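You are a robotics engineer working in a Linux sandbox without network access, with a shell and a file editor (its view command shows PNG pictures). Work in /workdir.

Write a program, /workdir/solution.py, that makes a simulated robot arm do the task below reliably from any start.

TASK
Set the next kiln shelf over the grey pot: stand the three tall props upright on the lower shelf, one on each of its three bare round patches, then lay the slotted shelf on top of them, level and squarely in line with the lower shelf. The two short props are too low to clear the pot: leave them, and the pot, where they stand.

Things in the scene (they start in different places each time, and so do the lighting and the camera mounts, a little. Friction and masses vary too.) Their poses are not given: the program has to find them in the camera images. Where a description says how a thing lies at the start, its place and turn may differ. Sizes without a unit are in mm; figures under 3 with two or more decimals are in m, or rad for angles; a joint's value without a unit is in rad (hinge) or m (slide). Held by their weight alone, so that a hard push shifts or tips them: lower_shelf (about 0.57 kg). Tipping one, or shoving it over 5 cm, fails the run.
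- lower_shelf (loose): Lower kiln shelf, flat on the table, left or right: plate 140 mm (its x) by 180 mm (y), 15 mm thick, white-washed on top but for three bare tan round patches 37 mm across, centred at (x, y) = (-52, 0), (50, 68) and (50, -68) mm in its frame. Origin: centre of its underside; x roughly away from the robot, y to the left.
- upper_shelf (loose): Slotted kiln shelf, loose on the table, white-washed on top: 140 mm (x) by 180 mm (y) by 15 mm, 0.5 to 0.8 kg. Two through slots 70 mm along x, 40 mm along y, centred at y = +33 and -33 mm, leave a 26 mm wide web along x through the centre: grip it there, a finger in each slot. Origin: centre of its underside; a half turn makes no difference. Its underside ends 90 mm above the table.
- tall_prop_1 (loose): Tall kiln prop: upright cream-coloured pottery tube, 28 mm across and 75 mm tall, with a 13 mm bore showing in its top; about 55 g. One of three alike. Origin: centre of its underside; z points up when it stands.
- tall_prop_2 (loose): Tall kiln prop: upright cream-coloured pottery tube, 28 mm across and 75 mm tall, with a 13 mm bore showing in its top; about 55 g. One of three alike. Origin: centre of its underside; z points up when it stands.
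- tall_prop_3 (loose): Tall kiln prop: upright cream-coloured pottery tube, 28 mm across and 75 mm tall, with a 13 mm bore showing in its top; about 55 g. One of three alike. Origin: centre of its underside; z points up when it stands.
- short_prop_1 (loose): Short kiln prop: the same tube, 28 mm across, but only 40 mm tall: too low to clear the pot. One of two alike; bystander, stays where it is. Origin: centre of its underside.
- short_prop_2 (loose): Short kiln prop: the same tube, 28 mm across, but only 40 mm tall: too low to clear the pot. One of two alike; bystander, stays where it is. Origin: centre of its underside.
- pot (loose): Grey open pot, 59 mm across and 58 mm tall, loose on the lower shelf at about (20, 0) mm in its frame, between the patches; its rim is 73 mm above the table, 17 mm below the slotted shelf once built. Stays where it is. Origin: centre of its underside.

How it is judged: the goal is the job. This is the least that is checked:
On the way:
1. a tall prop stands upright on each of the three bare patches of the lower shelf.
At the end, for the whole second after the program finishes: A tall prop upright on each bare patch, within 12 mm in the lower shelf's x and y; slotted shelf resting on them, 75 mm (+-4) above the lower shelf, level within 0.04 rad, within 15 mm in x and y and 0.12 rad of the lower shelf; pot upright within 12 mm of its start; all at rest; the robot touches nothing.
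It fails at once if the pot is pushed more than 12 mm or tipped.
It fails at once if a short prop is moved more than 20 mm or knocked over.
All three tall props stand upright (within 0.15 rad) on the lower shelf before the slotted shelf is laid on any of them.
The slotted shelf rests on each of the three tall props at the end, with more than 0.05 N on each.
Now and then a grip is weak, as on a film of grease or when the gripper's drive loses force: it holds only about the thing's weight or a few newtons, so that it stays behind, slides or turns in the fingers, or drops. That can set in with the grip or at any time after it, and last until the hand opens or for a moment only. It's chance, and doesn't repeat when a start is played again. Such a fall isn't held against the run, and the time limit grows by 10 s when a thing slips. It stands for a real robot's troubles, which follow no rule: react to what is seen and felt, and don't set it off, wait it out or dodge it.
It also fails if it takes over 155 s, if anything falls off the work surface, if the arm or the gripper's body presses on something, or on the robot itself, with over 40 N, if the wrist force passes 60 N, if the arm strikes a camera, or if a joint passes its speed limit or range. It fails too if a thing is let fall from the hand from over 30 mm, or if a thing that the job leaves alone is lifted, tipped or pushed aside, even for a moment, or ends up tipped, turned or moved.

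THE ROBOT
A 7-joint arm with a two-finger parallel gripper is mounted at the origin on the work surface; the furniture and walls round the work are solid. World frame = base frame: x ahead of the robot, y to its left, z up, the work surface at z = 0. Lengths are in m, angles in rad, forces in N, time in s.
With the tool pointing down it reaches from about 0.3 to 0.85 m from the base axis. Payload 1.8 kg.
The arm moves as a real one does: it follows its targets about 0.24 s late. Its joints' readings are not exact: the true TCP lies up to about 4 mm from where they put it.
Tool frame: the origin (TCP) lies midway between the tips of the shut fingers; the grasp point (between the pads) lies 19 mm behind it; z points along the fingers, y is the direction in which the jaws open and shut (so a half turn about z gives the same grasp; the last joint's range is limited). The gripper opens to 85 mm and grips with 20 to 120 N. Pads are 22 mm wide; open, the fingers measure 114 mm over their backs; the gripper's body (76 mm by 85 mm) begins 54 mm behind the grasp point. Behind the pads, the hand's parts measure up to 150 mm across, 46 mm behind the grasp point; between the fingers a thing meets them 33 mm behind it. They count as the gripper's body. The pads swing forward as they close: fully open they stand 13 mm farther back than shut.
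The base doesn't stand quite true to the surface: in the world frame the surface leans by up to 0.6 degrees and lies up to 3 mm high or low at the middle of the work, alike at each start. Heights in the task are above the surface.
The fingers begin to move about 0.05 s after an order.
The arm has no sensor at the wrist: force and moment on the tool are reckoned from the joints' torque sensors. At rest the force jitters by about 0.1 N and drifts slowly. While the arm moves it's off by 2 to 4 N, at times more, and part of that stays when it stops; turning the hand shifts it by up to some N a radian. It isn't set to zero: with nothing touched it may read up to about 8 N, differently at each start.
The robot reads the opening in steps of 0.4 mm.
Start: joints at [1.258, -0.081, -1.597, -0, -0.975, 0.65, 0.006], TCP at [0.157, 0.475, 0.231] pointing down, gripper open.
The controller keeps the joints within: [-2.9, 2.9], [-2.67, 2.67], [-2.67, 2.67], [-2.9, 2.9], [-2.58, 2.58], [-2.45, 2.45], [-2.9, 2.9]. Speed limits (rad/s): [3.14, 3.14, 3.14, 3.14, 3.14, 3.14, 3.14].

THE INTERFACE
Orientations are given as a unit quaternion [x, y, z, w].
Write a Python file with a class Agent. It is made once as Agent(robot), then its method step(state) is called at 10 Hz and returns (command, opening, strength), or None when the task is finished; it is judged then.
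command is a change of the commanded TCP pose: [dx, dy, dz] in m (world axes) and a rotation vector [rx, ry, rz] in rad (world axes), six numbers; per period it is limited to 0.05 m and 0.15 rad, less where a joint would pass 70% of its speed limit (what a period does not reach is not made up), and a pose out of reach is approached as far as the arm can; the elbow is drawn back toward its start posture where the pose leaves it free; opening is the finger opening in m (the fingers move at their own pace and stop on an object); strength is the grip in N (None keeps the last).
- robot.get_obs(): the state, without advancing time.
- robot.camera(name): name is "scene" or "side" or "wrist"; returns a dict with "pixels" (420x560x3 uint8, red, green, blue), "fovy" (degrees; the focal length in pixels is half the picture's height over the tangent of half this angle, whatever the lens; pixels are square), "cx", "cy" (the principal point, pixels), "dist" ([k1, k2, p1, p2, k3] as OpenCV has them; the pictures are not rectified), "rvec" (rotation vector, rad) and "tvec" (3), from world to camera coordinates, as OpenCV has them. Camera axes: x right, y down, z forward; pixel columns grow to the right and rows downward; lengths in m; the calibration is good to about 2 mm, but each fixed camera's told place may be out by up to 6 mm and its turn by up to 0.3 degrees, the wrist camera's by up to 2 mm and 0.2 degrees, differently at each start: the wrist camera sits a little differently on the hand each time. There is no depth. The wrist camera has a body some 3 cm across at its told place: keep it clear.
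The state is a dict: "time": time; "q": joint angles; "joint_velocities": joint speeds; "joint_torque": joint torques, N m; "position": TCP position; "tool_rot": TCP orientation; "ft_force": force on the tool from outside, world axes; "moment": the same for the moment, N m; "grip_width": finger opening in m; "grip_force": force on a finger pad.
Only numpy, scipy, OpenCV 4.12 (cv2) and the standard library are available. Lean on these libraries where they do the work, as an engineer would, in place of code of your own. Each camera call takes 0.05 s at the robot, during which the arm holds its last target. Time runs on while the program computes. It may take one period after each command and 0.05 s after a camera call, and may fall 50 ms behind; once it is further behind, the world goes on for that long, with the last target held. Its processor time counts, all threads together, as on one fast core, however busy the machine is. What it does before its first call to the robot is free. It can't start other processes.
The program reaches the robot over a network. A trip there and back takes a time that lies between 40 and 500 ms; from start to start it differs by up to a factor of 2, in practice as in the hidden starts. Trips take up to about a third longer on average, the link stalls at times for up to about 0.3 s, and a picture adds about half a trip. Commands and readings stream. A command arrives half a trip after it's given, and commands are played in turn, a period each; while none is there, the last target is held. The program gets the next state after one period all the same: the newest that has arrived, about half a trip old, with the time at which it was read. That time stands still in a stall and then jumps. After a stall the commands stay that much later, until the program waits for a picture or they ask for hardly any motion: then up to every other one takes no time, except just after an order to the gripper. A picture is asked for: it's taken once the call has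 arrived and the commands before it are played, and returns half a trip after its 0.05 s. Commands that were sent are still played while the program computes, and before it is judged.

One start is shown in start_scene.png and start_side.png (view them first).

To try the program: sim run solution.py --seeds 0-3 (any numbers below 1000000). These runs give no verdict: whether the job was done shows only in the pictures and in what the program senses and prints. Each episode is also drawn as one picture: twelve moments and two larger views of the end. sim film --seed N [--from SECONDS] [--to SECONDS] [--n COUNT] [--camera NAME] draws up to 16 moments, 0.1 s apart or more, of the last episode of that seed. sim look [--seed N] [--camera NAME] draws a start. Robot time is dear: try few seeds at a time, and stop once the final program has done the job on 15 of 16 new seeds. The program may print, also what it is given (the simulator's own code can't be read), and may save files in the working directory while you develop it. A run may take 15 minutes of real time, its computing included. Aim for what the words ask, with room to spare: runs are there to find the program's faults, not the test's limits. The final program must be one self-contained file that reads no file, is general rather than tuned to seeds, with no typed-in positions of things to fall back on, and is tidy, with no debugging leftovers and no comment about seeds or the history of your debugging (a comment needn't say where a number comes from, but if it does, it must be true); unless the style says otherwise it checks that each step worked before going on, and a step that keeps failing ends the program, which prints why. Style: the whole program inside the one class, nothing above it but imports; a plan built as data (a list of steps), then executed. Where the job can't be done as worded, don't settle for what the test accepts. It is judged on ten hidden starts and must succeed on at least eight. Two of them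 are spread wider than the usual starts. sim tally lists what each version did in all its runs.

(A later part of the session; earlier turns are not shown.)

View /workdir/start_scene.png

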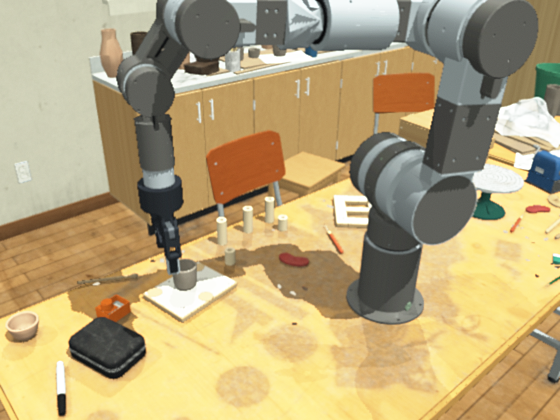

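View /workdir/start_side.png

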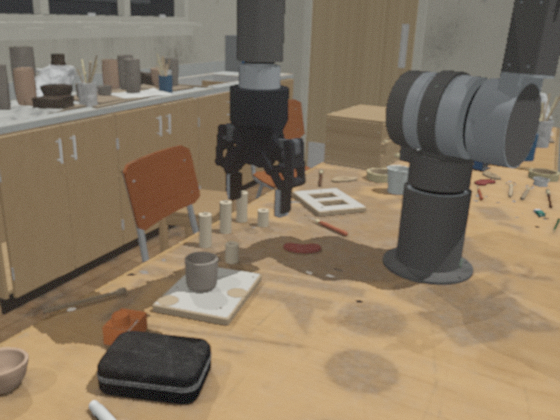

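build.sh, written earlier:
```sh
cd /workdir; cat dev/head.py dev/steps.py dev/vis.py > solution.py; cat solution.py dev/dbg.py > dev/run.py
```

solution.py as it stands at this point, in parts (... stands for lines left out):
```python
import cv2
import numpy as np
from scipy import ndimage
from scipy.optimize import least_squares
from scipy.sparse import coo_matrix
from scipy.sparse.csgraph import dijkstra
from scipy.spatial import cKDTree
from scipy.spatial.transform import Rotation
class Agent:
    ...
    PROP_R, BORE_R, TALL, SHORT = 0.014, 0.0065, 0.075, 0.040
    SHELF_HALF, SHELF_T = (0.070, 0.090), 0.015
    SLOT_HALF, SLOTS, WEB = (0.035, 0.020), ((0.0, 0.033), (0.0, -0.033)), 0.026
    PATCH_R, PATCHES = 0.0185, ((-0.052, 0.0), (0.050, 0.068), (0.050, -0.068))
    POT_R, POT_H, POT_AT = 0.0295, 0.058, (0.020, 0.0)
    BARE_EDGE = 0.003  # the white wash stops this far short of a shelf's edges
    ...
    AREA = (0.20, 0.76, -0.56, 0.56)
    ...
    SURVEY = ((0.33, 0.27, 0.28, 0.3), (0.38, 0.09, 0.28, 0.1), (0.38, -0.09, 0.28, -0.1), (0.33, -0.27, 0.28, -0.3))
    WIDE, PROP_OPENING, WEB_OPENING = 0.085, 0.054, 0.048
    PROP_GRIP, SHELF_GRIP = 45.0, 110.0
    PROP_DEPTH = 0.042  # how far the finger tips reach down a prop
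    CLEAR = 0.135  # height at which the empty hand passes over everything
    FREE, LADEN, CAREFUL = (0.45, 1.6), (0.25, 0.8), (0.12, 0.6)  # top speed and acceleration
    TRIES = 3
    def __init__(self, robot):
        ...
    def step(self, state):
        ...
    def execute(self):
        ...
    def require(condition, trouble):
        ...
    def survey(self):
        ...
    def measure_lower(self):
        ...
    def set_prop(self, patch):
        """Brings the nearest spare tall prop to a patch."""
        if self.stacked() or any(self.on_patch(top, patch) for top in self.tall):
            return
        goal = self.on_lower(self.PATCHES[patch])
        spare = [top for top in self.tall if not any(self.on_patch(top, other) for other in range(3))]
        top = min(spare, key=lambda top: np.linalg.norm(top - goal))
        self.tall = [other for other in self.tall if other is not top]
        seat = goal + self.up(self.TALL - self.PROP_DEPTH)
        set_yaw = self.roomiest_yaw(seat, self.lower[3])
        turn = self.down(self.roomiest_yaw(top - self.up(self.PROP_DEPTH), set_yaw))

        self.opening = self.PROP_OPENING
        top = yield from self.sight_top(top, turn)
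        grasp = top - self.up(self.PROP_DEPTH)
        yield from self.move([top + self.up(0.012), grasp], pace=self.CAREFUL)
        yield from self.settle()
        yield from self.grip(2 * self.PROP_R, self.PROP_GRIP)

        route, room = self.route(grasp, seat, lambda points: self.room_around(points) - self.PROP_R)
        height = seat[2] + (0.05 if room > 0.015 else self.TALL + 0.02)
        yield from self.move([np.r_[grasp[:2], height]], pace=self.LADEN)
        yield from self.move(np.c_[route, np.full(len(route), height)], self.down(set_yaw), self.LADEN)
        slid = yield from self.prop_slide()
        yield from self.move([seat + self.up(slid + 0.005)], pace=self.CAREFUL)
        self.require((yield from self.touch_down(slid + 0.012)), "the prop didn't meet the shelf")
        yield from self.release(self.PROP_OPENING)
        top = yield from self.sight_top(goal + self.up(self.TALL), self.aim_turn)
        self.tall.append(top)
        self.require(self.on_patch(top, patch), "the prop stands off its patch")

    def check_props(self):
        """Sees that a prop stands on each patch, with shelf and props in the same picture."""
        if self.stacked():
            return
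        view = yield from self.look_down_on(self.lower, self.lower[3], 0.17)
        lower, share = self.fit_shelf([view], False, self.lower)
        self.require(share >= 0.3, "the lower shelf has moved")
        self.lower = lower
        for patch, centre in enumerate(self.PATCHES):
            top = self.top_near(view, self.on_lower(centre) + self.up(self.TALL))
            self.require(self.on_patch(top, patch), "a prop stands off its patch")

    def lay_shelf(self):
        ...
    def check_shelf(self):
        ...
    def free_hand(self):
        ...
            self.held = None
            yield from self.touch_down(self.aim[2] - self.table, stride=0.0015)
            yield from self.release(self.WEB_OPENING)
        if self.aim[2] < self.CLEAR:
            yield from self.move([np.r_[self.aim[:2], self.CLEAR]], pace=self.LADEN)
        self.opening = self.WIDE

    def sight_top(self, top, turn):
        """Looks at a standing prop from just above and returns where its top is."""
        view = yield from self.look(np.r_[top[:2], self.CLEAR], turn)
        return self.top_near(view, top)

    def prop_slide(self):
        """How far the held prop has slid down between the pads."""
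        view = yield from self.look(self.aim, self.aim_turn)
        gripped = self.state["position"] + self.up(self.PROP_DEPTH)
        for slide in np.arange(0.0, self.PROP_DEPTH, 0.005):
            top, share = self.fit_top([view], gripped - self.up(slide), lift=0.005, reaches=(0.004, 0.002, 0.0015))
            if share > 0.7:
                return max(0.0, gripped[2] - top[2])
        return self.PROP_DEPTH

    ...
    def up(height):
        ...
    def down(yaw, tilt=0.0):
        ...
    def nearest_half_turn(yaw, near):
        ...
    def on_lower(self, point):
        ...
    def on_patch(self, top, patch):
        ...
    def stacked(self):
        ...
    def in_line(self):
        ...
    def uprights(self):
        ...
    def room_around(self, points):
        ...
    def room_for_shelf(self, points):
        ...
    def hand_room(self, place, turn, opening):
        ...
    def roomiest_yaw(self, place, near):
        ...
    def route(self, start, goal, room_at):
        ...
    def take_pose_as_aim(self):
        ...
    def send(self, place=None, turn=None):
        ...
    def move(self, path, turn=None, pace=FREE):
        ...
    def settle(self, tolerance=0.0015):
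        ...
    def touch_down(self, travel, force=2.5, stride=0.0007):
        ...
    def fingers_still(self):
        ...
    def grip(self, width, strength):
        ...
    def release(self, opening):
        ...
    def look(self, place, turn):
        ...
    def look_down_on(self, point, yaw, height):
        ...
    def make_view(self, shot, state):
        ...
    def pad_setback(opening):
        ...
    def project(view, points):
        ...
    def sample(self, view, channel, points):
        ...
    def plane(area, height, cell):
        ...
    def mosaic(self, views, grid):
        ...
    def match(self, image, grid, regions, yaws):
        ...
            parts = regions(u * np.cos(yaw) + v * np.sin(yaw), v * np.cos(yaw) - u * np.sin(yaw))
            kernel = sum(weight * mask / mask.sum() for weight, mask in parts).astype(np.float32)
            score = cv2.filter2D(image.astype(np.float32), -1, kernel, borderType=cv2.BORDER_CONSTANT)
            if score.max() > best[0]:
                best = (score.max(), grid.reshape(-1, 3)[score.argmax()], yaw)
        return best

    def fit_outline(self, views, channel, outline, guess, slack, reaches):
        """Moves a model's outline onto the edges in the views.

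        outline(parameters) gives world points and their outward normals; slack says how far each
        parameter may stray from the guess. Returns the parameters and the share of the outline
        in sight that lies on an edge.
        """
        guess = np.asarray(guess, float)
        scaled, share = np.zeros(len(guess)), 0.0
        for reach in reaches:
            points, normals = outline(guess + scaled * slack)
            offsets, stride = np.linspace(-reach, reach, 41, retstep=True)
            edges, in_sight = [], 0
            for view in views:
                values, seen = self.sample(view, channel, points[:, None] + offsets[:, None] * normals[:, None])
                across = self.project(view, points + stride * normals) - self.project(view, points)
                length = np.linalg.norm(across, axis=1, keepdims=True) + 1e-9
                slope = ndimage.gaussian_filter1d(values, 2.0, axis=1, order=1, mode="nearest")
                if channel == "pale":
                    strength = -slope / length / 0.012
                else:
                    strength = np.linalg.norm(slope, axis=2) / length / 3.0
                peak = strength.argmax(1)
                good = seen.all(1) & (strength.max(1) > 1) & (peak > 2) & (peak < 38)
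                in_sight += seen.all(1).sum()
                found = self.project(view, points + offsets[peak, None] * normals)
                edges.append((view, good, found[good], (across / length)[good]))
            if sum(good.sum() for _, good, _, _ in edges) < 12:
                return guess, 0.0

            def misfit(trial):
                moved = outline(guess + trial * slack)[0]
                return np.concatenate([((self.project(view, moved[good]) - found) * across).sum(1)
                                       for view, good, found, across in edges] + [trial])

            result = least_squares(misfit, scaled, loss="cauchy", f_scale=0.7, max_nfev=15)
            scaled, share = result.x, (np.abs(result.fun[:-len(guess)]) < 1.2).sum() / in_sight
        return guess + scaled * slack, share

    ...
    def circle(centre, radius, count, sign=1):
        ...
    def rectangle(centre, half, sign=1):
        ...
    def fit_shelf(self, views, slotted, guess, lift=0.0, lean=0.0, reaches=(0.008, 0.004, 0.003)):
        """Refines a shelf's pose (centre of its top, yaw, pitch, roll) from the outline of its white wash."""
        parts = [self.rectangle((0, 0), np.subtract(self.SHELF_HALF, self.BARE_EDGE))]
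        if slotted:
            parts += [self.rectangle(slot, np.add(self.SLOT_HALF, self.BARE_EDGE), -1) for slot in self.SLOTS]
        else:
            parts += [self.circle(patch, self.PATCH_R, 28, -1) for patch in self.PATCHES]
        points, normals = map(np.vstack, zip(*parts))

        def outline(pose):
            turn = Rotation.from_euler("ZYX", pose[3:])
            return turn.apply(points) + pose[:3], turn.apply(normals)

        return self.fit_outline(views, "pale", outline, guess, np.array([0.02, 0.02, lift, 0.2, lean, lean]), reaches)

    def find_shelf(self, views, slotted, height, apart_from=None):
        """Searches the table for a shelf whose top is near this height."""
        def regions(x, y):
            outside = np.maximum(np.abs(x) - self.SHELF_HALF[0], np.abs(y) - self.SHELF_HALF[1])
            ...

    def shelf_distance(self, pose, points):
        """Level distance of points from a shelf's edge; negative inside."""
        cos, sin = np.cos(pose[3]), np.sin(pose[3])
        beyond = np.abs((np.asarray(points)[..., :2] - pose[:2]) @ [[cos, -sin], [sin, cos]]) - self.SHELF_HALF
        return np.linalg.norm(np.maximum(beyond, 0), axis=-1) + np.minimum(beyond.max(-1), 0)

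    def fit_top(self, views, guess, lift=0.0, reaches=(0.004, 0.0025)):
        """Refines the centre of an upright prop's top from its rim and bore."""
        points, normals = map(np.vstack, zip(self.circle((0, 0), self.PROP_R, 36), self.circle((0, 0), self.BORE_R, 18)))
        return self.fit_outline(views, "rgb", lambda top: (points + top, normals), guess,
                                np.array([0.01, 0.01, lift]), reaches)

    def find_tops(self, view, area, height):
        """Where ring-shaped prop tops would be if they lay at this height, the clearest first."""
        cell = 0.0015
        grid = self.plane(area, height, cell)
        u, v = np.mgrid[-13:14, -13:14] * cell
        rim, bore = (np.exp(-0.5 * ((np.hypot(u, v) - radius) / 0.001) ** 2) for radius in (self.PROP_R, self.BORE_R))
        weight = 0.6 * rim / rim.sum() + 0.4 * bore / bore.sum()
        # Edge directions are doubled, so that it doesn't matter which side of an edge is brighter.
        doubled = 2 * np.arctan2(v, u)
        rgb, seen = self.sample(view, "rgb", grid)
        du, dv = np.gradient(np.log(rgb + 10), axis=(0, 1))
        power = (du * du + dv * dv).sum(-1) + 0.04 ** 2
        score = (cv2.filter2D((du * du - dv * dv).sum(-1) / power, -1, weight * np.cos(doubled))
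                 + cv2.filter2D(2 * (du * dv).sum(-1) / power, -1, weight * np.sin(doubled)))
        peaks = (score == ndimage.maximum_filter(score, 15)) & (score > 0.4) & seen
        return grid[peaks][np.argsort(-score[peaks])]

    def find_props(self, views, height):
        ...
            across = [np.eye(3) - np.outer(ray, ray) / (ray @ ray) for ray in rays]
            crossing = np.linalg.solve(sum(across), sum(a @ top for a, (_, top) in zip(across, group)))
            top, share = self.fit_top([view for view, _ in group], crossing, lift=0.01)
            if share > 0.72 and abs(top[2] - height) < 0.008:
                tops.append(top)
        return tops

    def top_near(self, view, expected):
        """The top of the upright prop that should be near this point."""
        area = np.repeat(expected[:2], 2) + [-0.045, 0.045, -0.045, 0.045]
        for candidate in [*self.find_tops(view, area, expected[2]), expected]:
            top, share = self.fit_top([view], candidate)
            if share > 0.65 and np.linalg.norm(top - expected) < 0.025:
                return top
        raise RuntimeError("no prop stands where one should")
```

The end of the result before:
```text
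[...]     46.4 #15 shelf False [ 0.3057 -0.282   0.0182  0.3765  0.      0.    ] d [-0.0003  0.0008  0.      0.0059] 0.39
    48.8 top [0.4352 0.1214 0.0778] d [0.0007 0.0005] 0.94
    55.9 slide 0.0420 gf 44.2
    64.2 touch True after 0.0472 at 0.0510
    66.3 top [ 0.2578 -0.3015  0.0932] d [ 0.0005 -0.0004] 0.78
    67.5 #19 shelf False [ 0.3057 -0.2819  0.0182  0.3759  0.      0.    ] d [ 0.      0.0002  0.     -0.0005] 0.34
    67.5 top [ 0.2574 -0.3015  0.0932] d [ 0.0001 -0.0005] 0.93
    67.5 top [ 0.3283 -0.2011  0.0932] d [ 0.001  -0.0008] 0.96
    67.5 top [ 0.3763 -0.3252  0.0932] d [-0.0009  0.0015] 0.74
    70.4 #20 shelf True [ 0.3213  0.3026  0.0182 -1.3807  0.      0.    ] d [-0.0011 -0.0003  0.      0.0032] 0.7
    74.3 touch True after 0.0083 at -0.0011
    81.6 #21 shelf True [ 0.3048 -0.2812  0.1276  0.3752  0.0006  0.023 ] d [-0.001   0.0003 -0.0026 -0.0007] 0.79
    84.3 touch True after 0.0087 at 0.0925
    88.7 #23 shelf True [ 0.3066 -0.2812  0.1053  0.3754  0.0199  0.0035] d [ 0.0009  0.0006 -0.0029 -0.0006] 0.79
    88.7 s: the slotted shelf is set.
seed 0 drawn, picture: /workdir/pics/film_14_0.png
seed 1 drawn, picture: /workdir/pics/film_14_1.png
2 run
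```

```bash
cd /workdir; cat > dev/show.py <<'E'
import sys,pickle,cv2,numpy as np
I=[]
for a in sys.argv[1:]:
    k,ids=a.split(':'); S=pickle.load(open(f'/workdir/data/r_{k}.pkl','rb'))[0]
    I+=[S[int(i)][0]['pixels'][...,::-1] for i in ids.split(',')]
while len(I)%3: I.append(I[0]*0)
cv2.imwrite('/workdir/m.png',np.vstack([np.hstack(I[i:i+3]) for i in range(0,len(I),3)]))
E
python3 dev/show.py 2.4508:4,5,6,7,12,13,14 0.1587:4,10,19,21,22
```

View /workdir/m.png

View /workdir/pics/film_14_1.png

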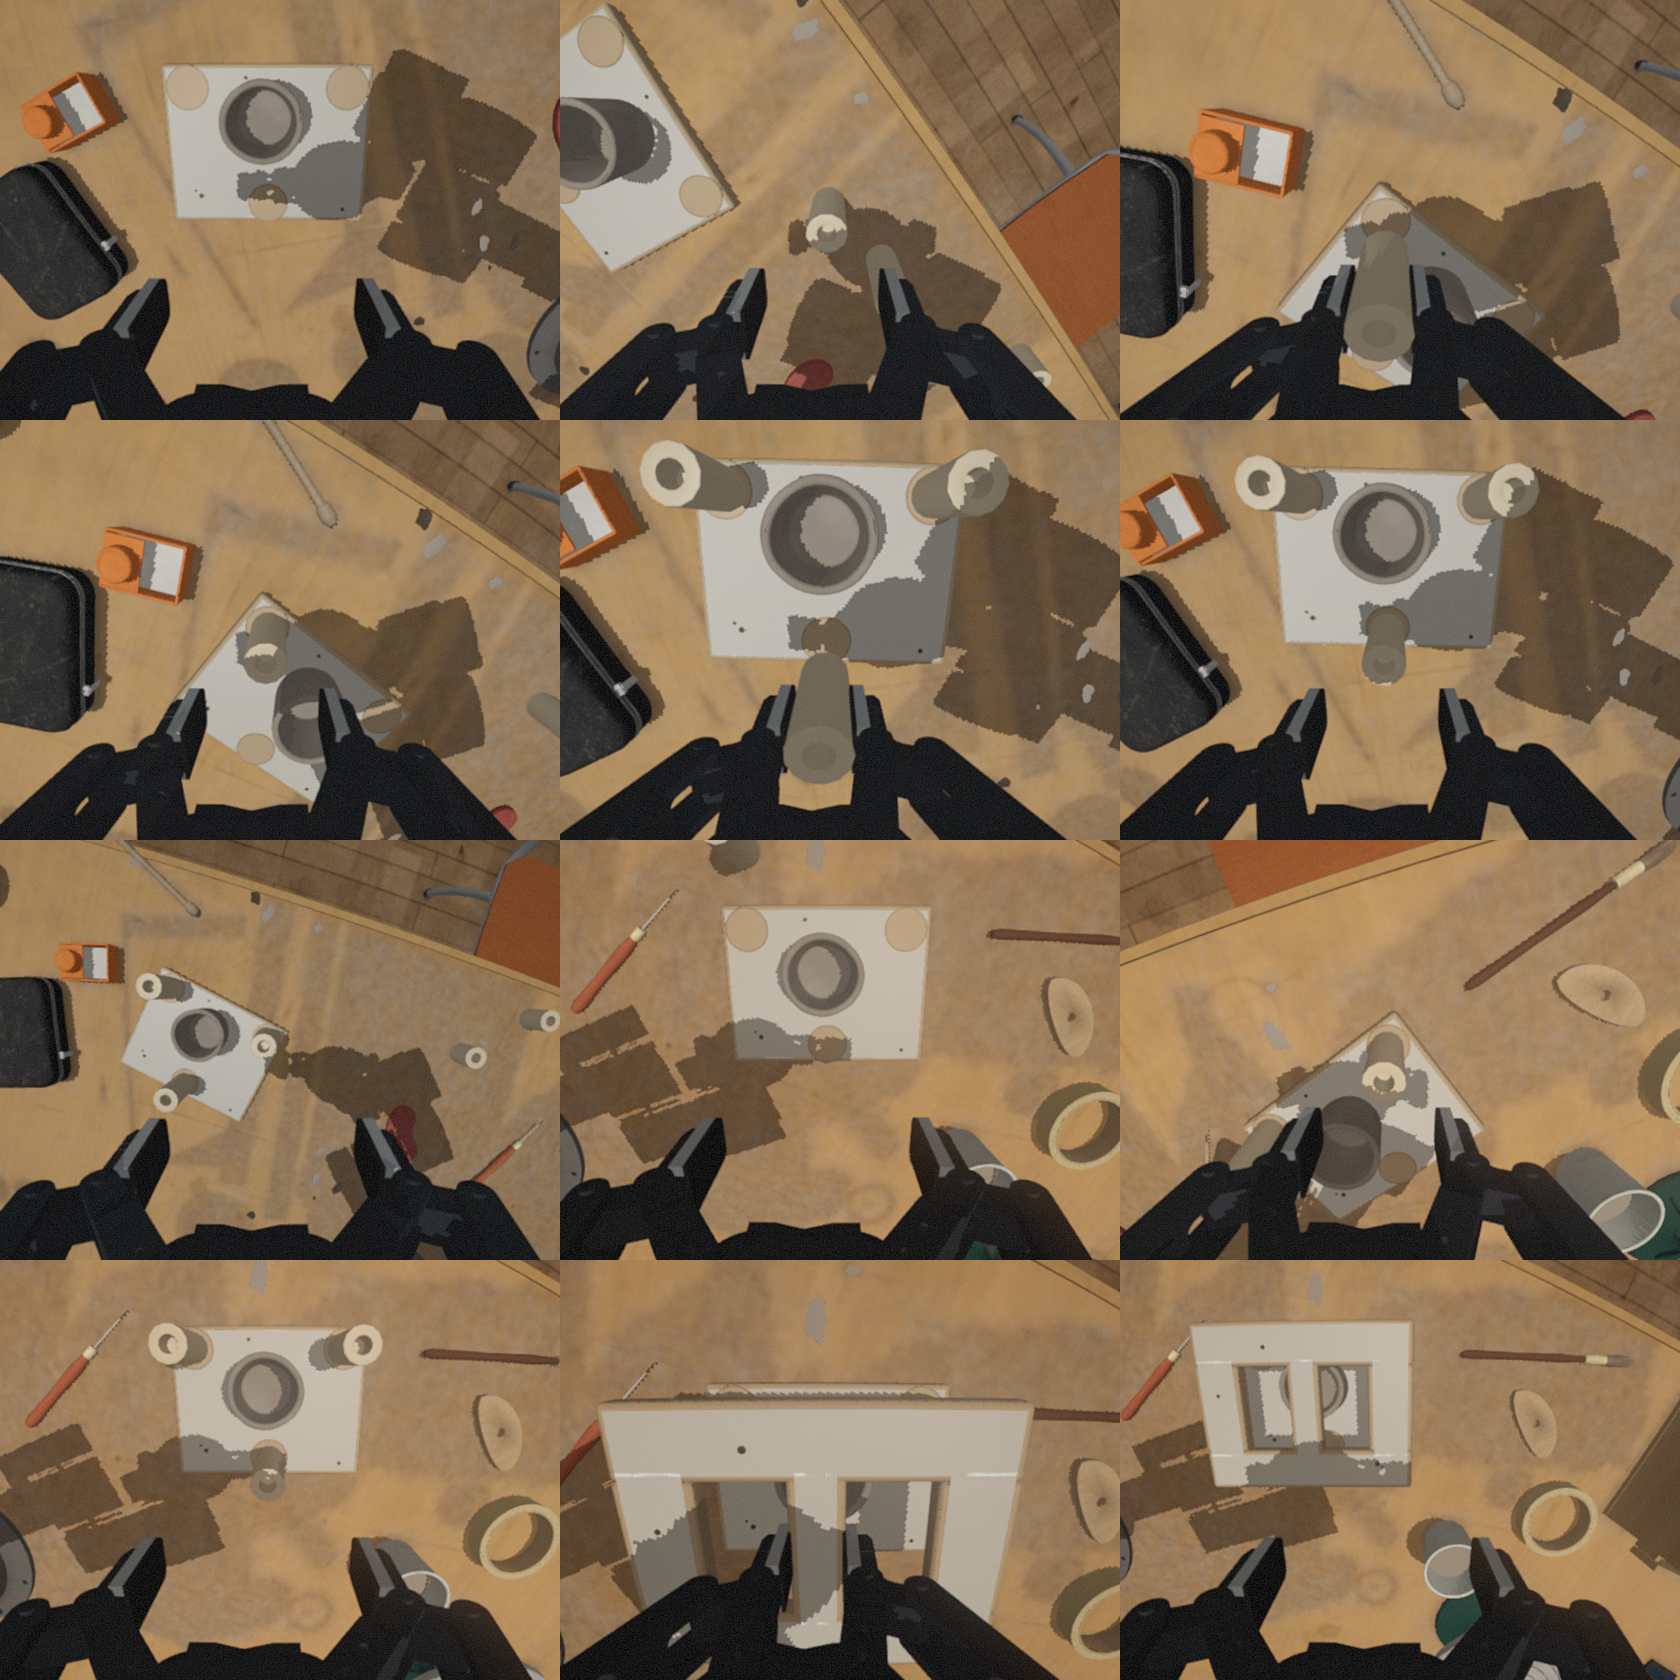

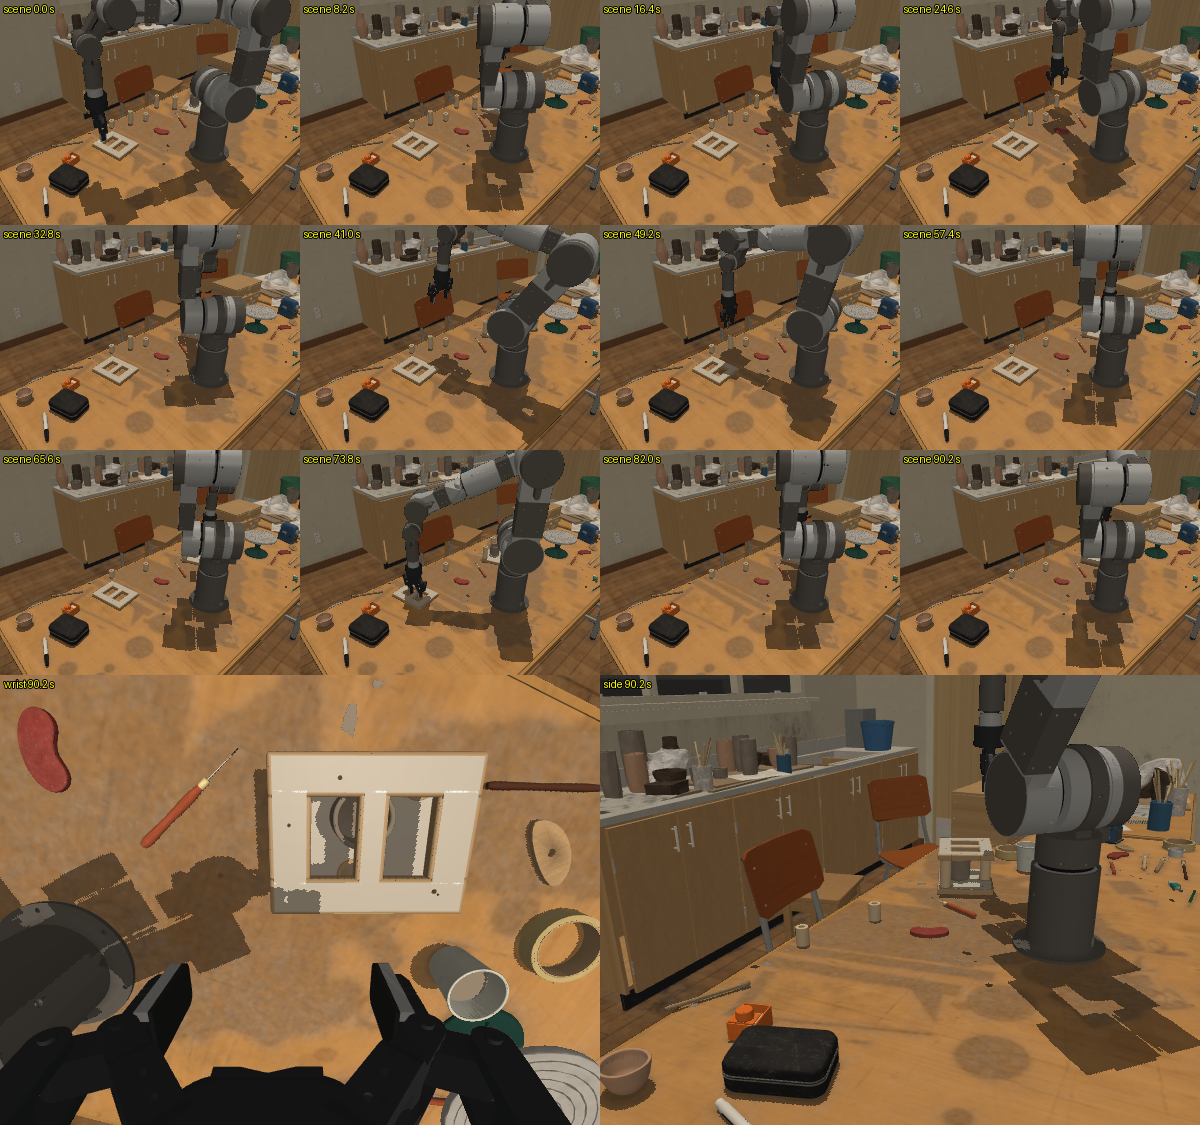

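```bash
cd /workdir; cat > dev/t3.py <<'E'
import pickle
src=open('solution.py').read().replace("(score > 0.4)","(score > 0.25)").replace("return grid[peaks][np.argsort(-score[peaks])]","self.sc=-np.sort(-score[peaks]); return grid[peaks][np.argsort(-score[peaks])]")
exec(src)
np.set_printoptions(precision=4,suppress=True,linewidth=200)
A=Agent(None)
def load(k):
    S=pickle.load(open(f'data/r_{k}.pkl','rb'))[0]; return S,[A.make_view(*s) for s in S]
rows=[]
for k,hand,placed,lo in (('2.4508',(6,9,12),(7,10,13),[0.2978,0.3532,0.0185,-0.1887,0,0]),('0.1587',(6,9,17),(7,10,18),[0.3058,-0.2818,0.018,0.3728,0,0])):
    S,V=load(k)
    for i in hand+placed:
        p=S[i][1]['position']; h=p[2]+.042 if i in hand else .093
        T=A.find_tops(V[i],np.repeat(p[:2],2)+[-.045,.045,-.045,.045],h)
        print(k,i,[(round(float(s),2),(t-p)[:2],round(float(A.fit_top([V[i]],t)[1]),2)) for s,t in zip(A.sc,T)])
    if k=='2.4508':
      for i in range(14,18):
        T=A.find_tops(V[i],(.2,.45,.22,.5),.093); print(i,[(round(float(s),2),t[:2],round(float(A.fit_top([V[i]],t)[1]),2)) for s,t in zip(A.sc,T)])
    p=np.array(lo)
    print(A.fit_shelf([V[4]],False,p,lift=.01))
    g=A.plane((-.085,.085,-.1,.1),0,.00025); G=Rotation.from_euler('z',p[3]).apply(g.reshape(-1,3)).reshape(g.shape)+p[:3]
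    r=[]
    for ch in('rgb','pale'):
        im=A.sample(V[4],ch,G)[0]
        im=im.astype(np.uint8)[...,::-1].copy() if ch=='rgb' else cv2.applyColorMap(np.clip(-im*900,0,255).astype(np.uint8),cv2.COLORMAP_TURBO)
        for q in np.vstack([A.rectangle((0,0),(.067,.087))[0]]+[A.circle(s,A.PATCH_R,28)[0] for s in A.PATCHES]): cv2.circle(im,(int((q[1]+.1)/.00025),int((q[0]+.085)/.00025)),2,(0,0,255),-1)
        r.append(im)
    rows.append(np.hstack(r))
cv2.imwrite('m.png',np.vstack(rows))
E
python3 dev/t3.py
```

View /workdir/m.png

```text
2.4508 6 [(0.52, array([0.003, 0.   ]), 0.0)]
2.4508 9 [(0.54, array([ 0.    , -0.0015]), 0.0)]
2.4508 12 [(0.59, array([ 0.    , -0.0015]), 0.0)]
2.4508 7 [(0.58, array([0.0015, 0.    ]), 0.76), (0.33, array([0.0255, 0.0105]), 0.5)]
2.4508 10 [(0.53, array([0., 0.]), 0.85), (0.31, array([ 0.015 , -0.0225]), 0.28), (0.28, array([0.012 , 0.0255]), 0.37)]
2.4508 13 [(0.52, array([0., 0.]), 0.63), (0.34, array([ 0.0255, -0.006 ]), 0.3)]
14 [(0.9, array([0.2465, 0.364 ]), 1.0), (0.8, array([0.359, 0.409]), 0.93), (0.59, array([0.335 , 0.2785]), 0.81), (0.44, array([0.3605, 0.496 ]), 0.48), (0.4, array([0.3305, 0.337 ]), 0.33), (0.39, array([0.2735, 0.3475]), 0.39), (0.38, array([0.365, 0.379]), 0.43), (0.3, array([0.374, 0.469]), 0.41), (0.29, array([0.311 , 0.3535]), 0.5), (0.29, array([0.359 , 0.4645]), 0.41), (0.27, array([0.2495, 0.4795]), 0.52), (0.26, array([0.32  , 0.2545]), 0.41), (0.25, array([0.272 , 0.4855]), 0.57)]
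15 [(0.83, array([0.3335, 0.2785]), 0.96), (0.39, array([0.3755, 0.3445]), 0.48), (0.38, array([0.278, 0.307]), 0.59), (0.3, array([0.341 , 0.3355]), 0.48), (0.28, array([0.3545, 0.241 ]), 0.5), (0.27, array([0.32  , 0.3535]), 0.35), (0.26, array([0.3185, 0.325 ]), 0.44)]
16 []
17 []
(array([ 0.2971,  0.3531,  0.0155, -0.1861,  0.    ,  0.    ]), np.float64(0.6594827586206896))
0.1587 6 [(0.64, array([0.    , 0.0015]), 0.0)]
0.1587 9 [(0.66, array([0.0015, 0.    ]), 0.0)]
0.1587 17 [(0.68, array([0.    , 0.0015]), 0.0)]
0.1587 7 [(0.55, array([0., 0.]), 0.76), (0.28, array([ 0.0105, -0.024 ]), 0.4), (0.26, array([ 0.0045, -0.042 ]), 0.3)]
0.1587 10 [(0.52, array([0.0015, 0.    ]), 0.63), (0.33, array([ 0.0255, -0.0105]), 0.39)]
0.1587 18 [(0.58, array([0., 0.]), 0.76), (0.31, array([0.024 , 0.0075]), 0.39)]
(array([ 0.305 , -0.2817,  0.0133,  0.3731,  0.    ,  0.    ]), np.float64(0.7758620689655172))
```

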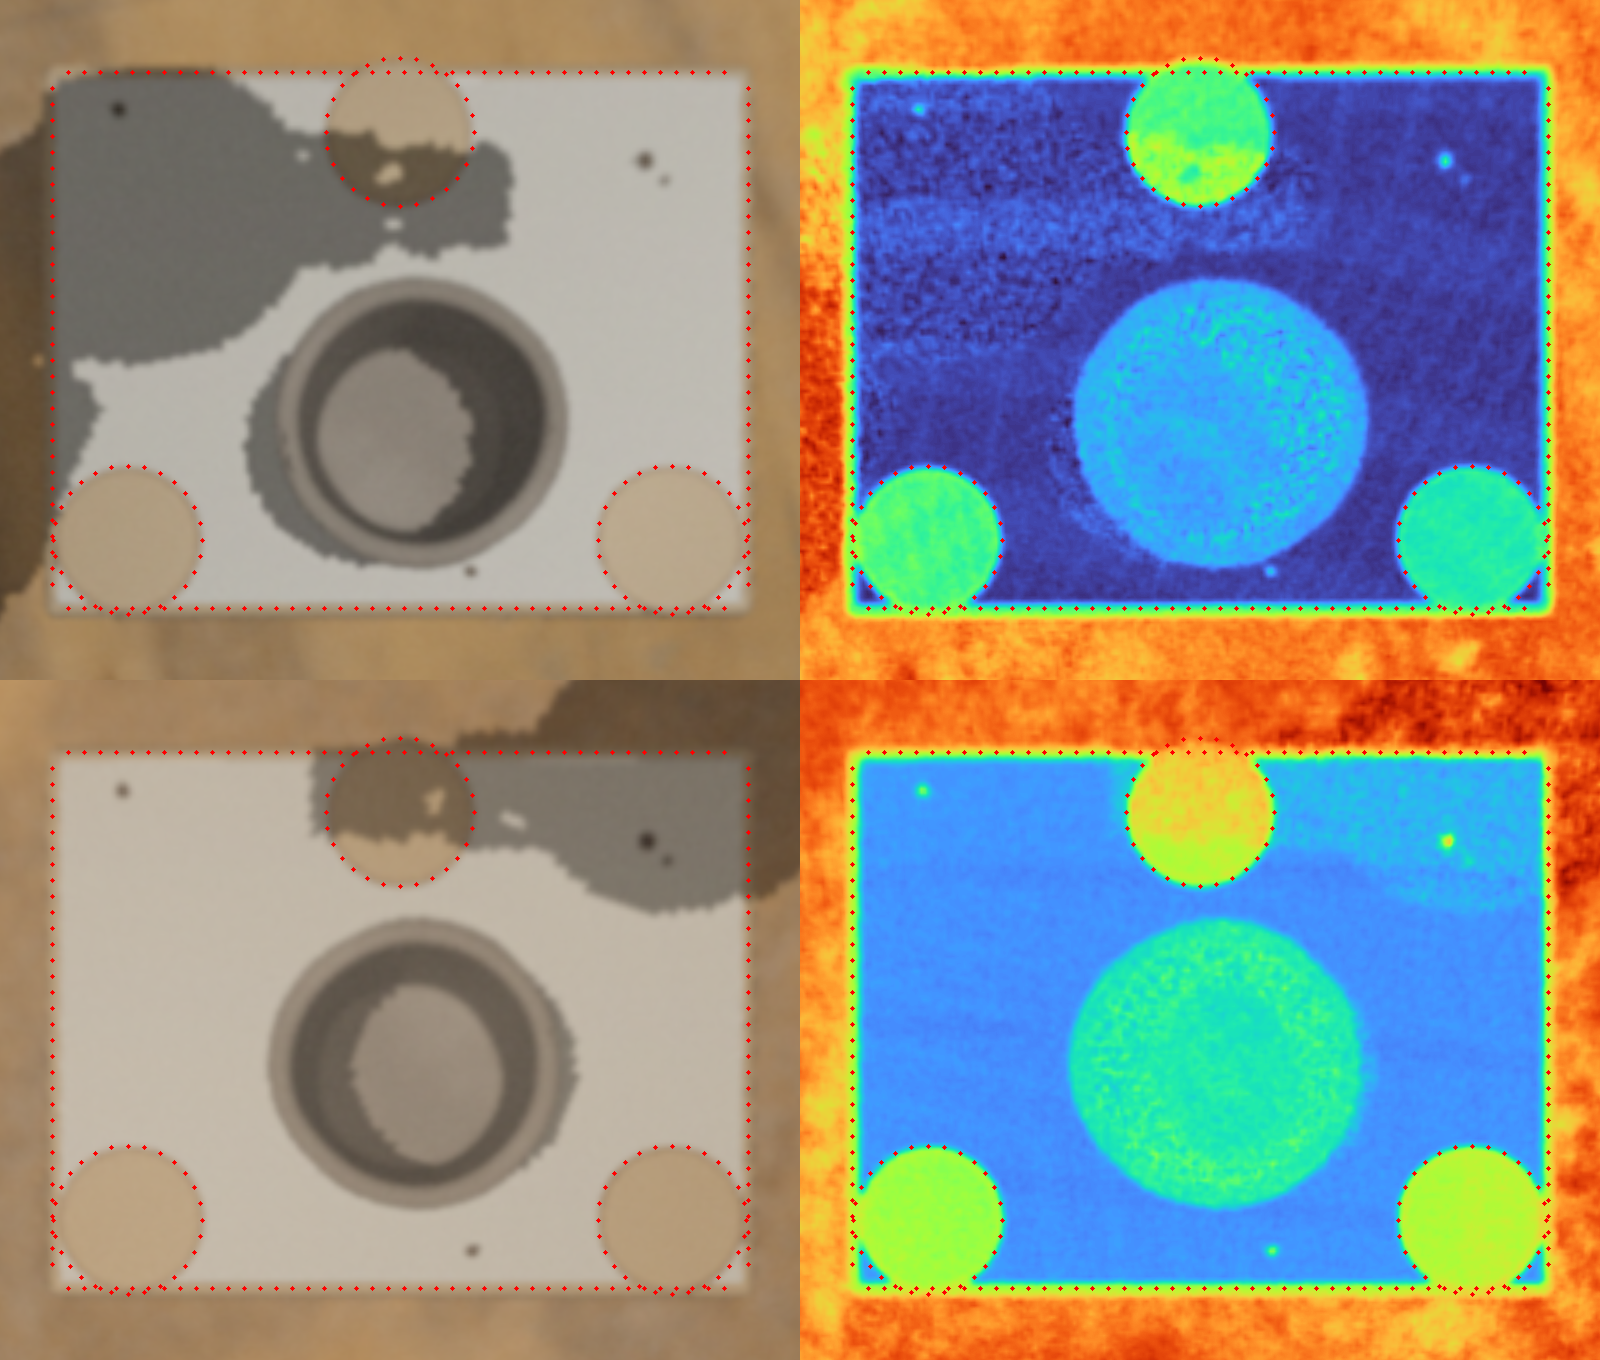

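```bash
cd /workdir; cat > dev/ed.py <<'E'
def sub(f,a,b):
    s=open('/workdir/dev/'+f).read(); assert s.count(a)==1,(s.count(a),a); open('/workdir/dev/'+f,'w').write(s.replace(a,b))
def between(f,a,b,new):
    s=open('/workdir/dev/'+f).read(); i=s.index(a); j=s.index(b,i) if b else len(s); open('/workdir/dev/'+f,'w').write(s[:i]+new+s[j:])
E
cd dev; python3 - <<'E'
from ed import *
between('vis.py',"    def find_tops",None,'''    def ring_score(self, view, grid):
        """For each point of a plane grid, how well the edges round it follow a prop's rim and bore (0 to 1)."""
        cell = np.linalg.norm(grid[1, 0] - grid[0, 0])
        half = int(0.018 / cell)
        u, v = np.mgrid[-half:half + 1, -half:half + 1] * cell
        rim, bore = (np.exp(-0.5 * ((np.hypot(u, v) - radius) / 0.001) ** 2) for radius in (self.PROP_R, self.BORE_R))
        weight = 0.6 * rim / rim.sum() + 0.4 * bore / bore.sum()
        # Edge directions are doubled, so that it doesn't matter which side of an edge is brighter.
        doubled = 2 * np.arctan2(v, u)
        rgb, seen = self.sample(view, "rgb", grid)
        du, dv = np.gradient(np.log(rgb + 10), axis=(0, 1))
        power = (du * du + dv * dv).sum(-1) + 0.03 ** 2
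        return seen * (cv2.filter2D((du * du - dv * dv).sum(-1) / power, -1, weight * np.cos(doubled))
                       + cv2.filter2D(2 * (du * dv).sum(-1) / power, -1, weight * np.sin(doubled)))

    def top_near(self, view, expected, within):
        """Score and centre of the clearest prop top near this point and at its height."""
        grid = self.plane(np.repeat(expected[:2], 2) + (within + 0.02) * np.array([-1, 1, -1, 1]), expected[2], 0.001)
        score = self.ring_score(view, grid) * (np.linalg.norm(grid - expected, axis=-1) < within)
        return score.max(), grid.reshape(-1, 3)[score.argmax()]

    def find_props(self, views, height):
        """Tops of the upright props that reach about this height, triangulated where several views show them."""
        grid, sightings, tops = self.plane(self.AREA, height, 0.0015), [], []
        for view in views:
            score = self.ring_score(view, grid)
            sightings += [(view, top) for top in grid[(score == ndimage.maximum_filter(score, 15)) & (score > 0.45)]]
        for _, first in sightings:
            if any(np.linalg.norm(top - first) < 0.02 for top in tops):
                continue
            group = [(view, top) for view, top in sightings if np.linalg.norm(top - first) < 0.008]
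            top, share = self.fit_top([view for view, _ in group], np.mean([top for _, top in group], 0))
            if share > 0.72 and abs(top[2] - height) < 0.008:
                tops.append(top if len(group) > 1 else first)
        return tops
''')
between('vis.py',"    def fit_top","    def ring_score",'''    def fit_top(self, views, guess):
        """Refines the centre of an upright prop's top from its rim and bore."""
        points, normals = map(np.vstack, zip(self.circle((0, 0), self.PROP_R, 36), self.circle((0, 0), self.BORE_R, 18)))
        slack = np.array([0.01, 0.01, 0.01 if len(views) > 1 else 0.0])
        return self.fit_outline(views, "rgb", lambda top: (points + top, normals), guess, slack, (0.004, 0.0025), 1.2)

''')
sub('vis.py',"guess, slack, reaches):","guess, slack, reaches, tolerance):")
sub('vis.py',"in sight that lies on an edge.","in sight that lies within tolerance (pixels) of an edge.")
sub('vis.py',"< 1.2).sum()","< tolerance).sum()")
sub('vis.py',"""        return self.fit_outline(views, "pale", outline, guess, np.array([0.02, 0.02, lift, 0.2, lean, lean]), reaches)""",
"""        slack = np.array([0.02, 0.02, lift, 0.2, lean, lean])
        return self.fit_outline(views, "pale", outline, guess, slack, reaches, 2.0)""")
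between('steps.py',"    def sight_top","    # -----",'''    def sight_top(self, expected, turn):
        """Where a standing prop's top is, seen from just above; a second look moves the hand's shadow."""
        above = np.r_[expected[:2], self.CLEAR]
        for place in (above, above + turn.apply([-0.05, 0.03, -0.04])):
            score, top = self.top_near((yield from self.look(place, turn)), expected, 0.02)
            if score > self.RING:
                return top
        raise RuntimeError("no prop stands where one should")

    def prop_slide(self):
        """How far the held prop has slid down between the pads; the most it can have if its top is not seen."""
        view = yield from self.look(self.aim, self.aim_turn)
        slides = np.arange(0.0, self.PROP_DEPTH, 0.003)
        scores = [self.top_near(view, self.state["position"] + self.up(self.PROP_DEPTH - slide), 0.004)[0]
                  for slide in slides]
        return slides[np.argmax(scores)] if max(scores) > self.RING else self.PROP_DEPTH

''')
sub('steps.py',"""            top = self.top_near(view, self.on_lower(centre) + self.up(self.TALL))
""","""            expected = self.on_lower(centre) + self.up(self.TALL)
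            score, top = self.top_near(view, expected, 0.02)
            if score < self.RING:
                top = yield from self.sight_top(expected, self.aim_turn)
""")
sub('steps.py',"""        yield from self.move([top + self.up(0.012), grasp], pace=self.CAREFUL)""","""        yield from self.move([top + self.up(0.035), grasp], pace=self.CAREFUL)""")
sub('head.py',"    TRIES = 3","    RING = 0.42  # least score for a prop's top seen from close by\n    TRIES = 3")
between('dbg.py',"    def top_near","    def prop_slide",'''    def top_near(s,v,e,w):
        r=Base.top_near(s,v,e,w)
        if w>.01: s.P('top',r[1],'d',(r[1]-e)[:2],round(r[0],2))
        return r
''')
E
cd ..; sh dev/build.sh; cat > dev/t4.py <<'E'
import pickle,glob
exec(open('solution.py').read())
np.set_printoptions(precision=3,suppress=True,linewidth=200)
A=Agent(None)
for f in sorted(glob.glob('data/*.pkl')):
    D=pickle.load(open(f,'rb')); D=D[0] if '/r_' in f else D
    V=[A.make_view(*d) for d in D[:4]]
    print(f,[len(A.find_props(V,h+.002)) for h in(.04,.075,.09)])
E
python3 dev/t4.py
```

```text
data/r_0.1587.pkl [8, 3, 1]
data/r_2.4508.pkl [8, 3, 0]
data/s_0.1587.pkl [8, 3, 3]
data/s_0.2013.pkl [9, 3, 3]
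data/s_0.2265.pkl [8, 3, 2]
data/s_1.7070.pkl [8, 3, 2]
data/s_2.4508.pkl [9, 3, 0]
data/s_5.3334.pkl [8, 3, 2]
```

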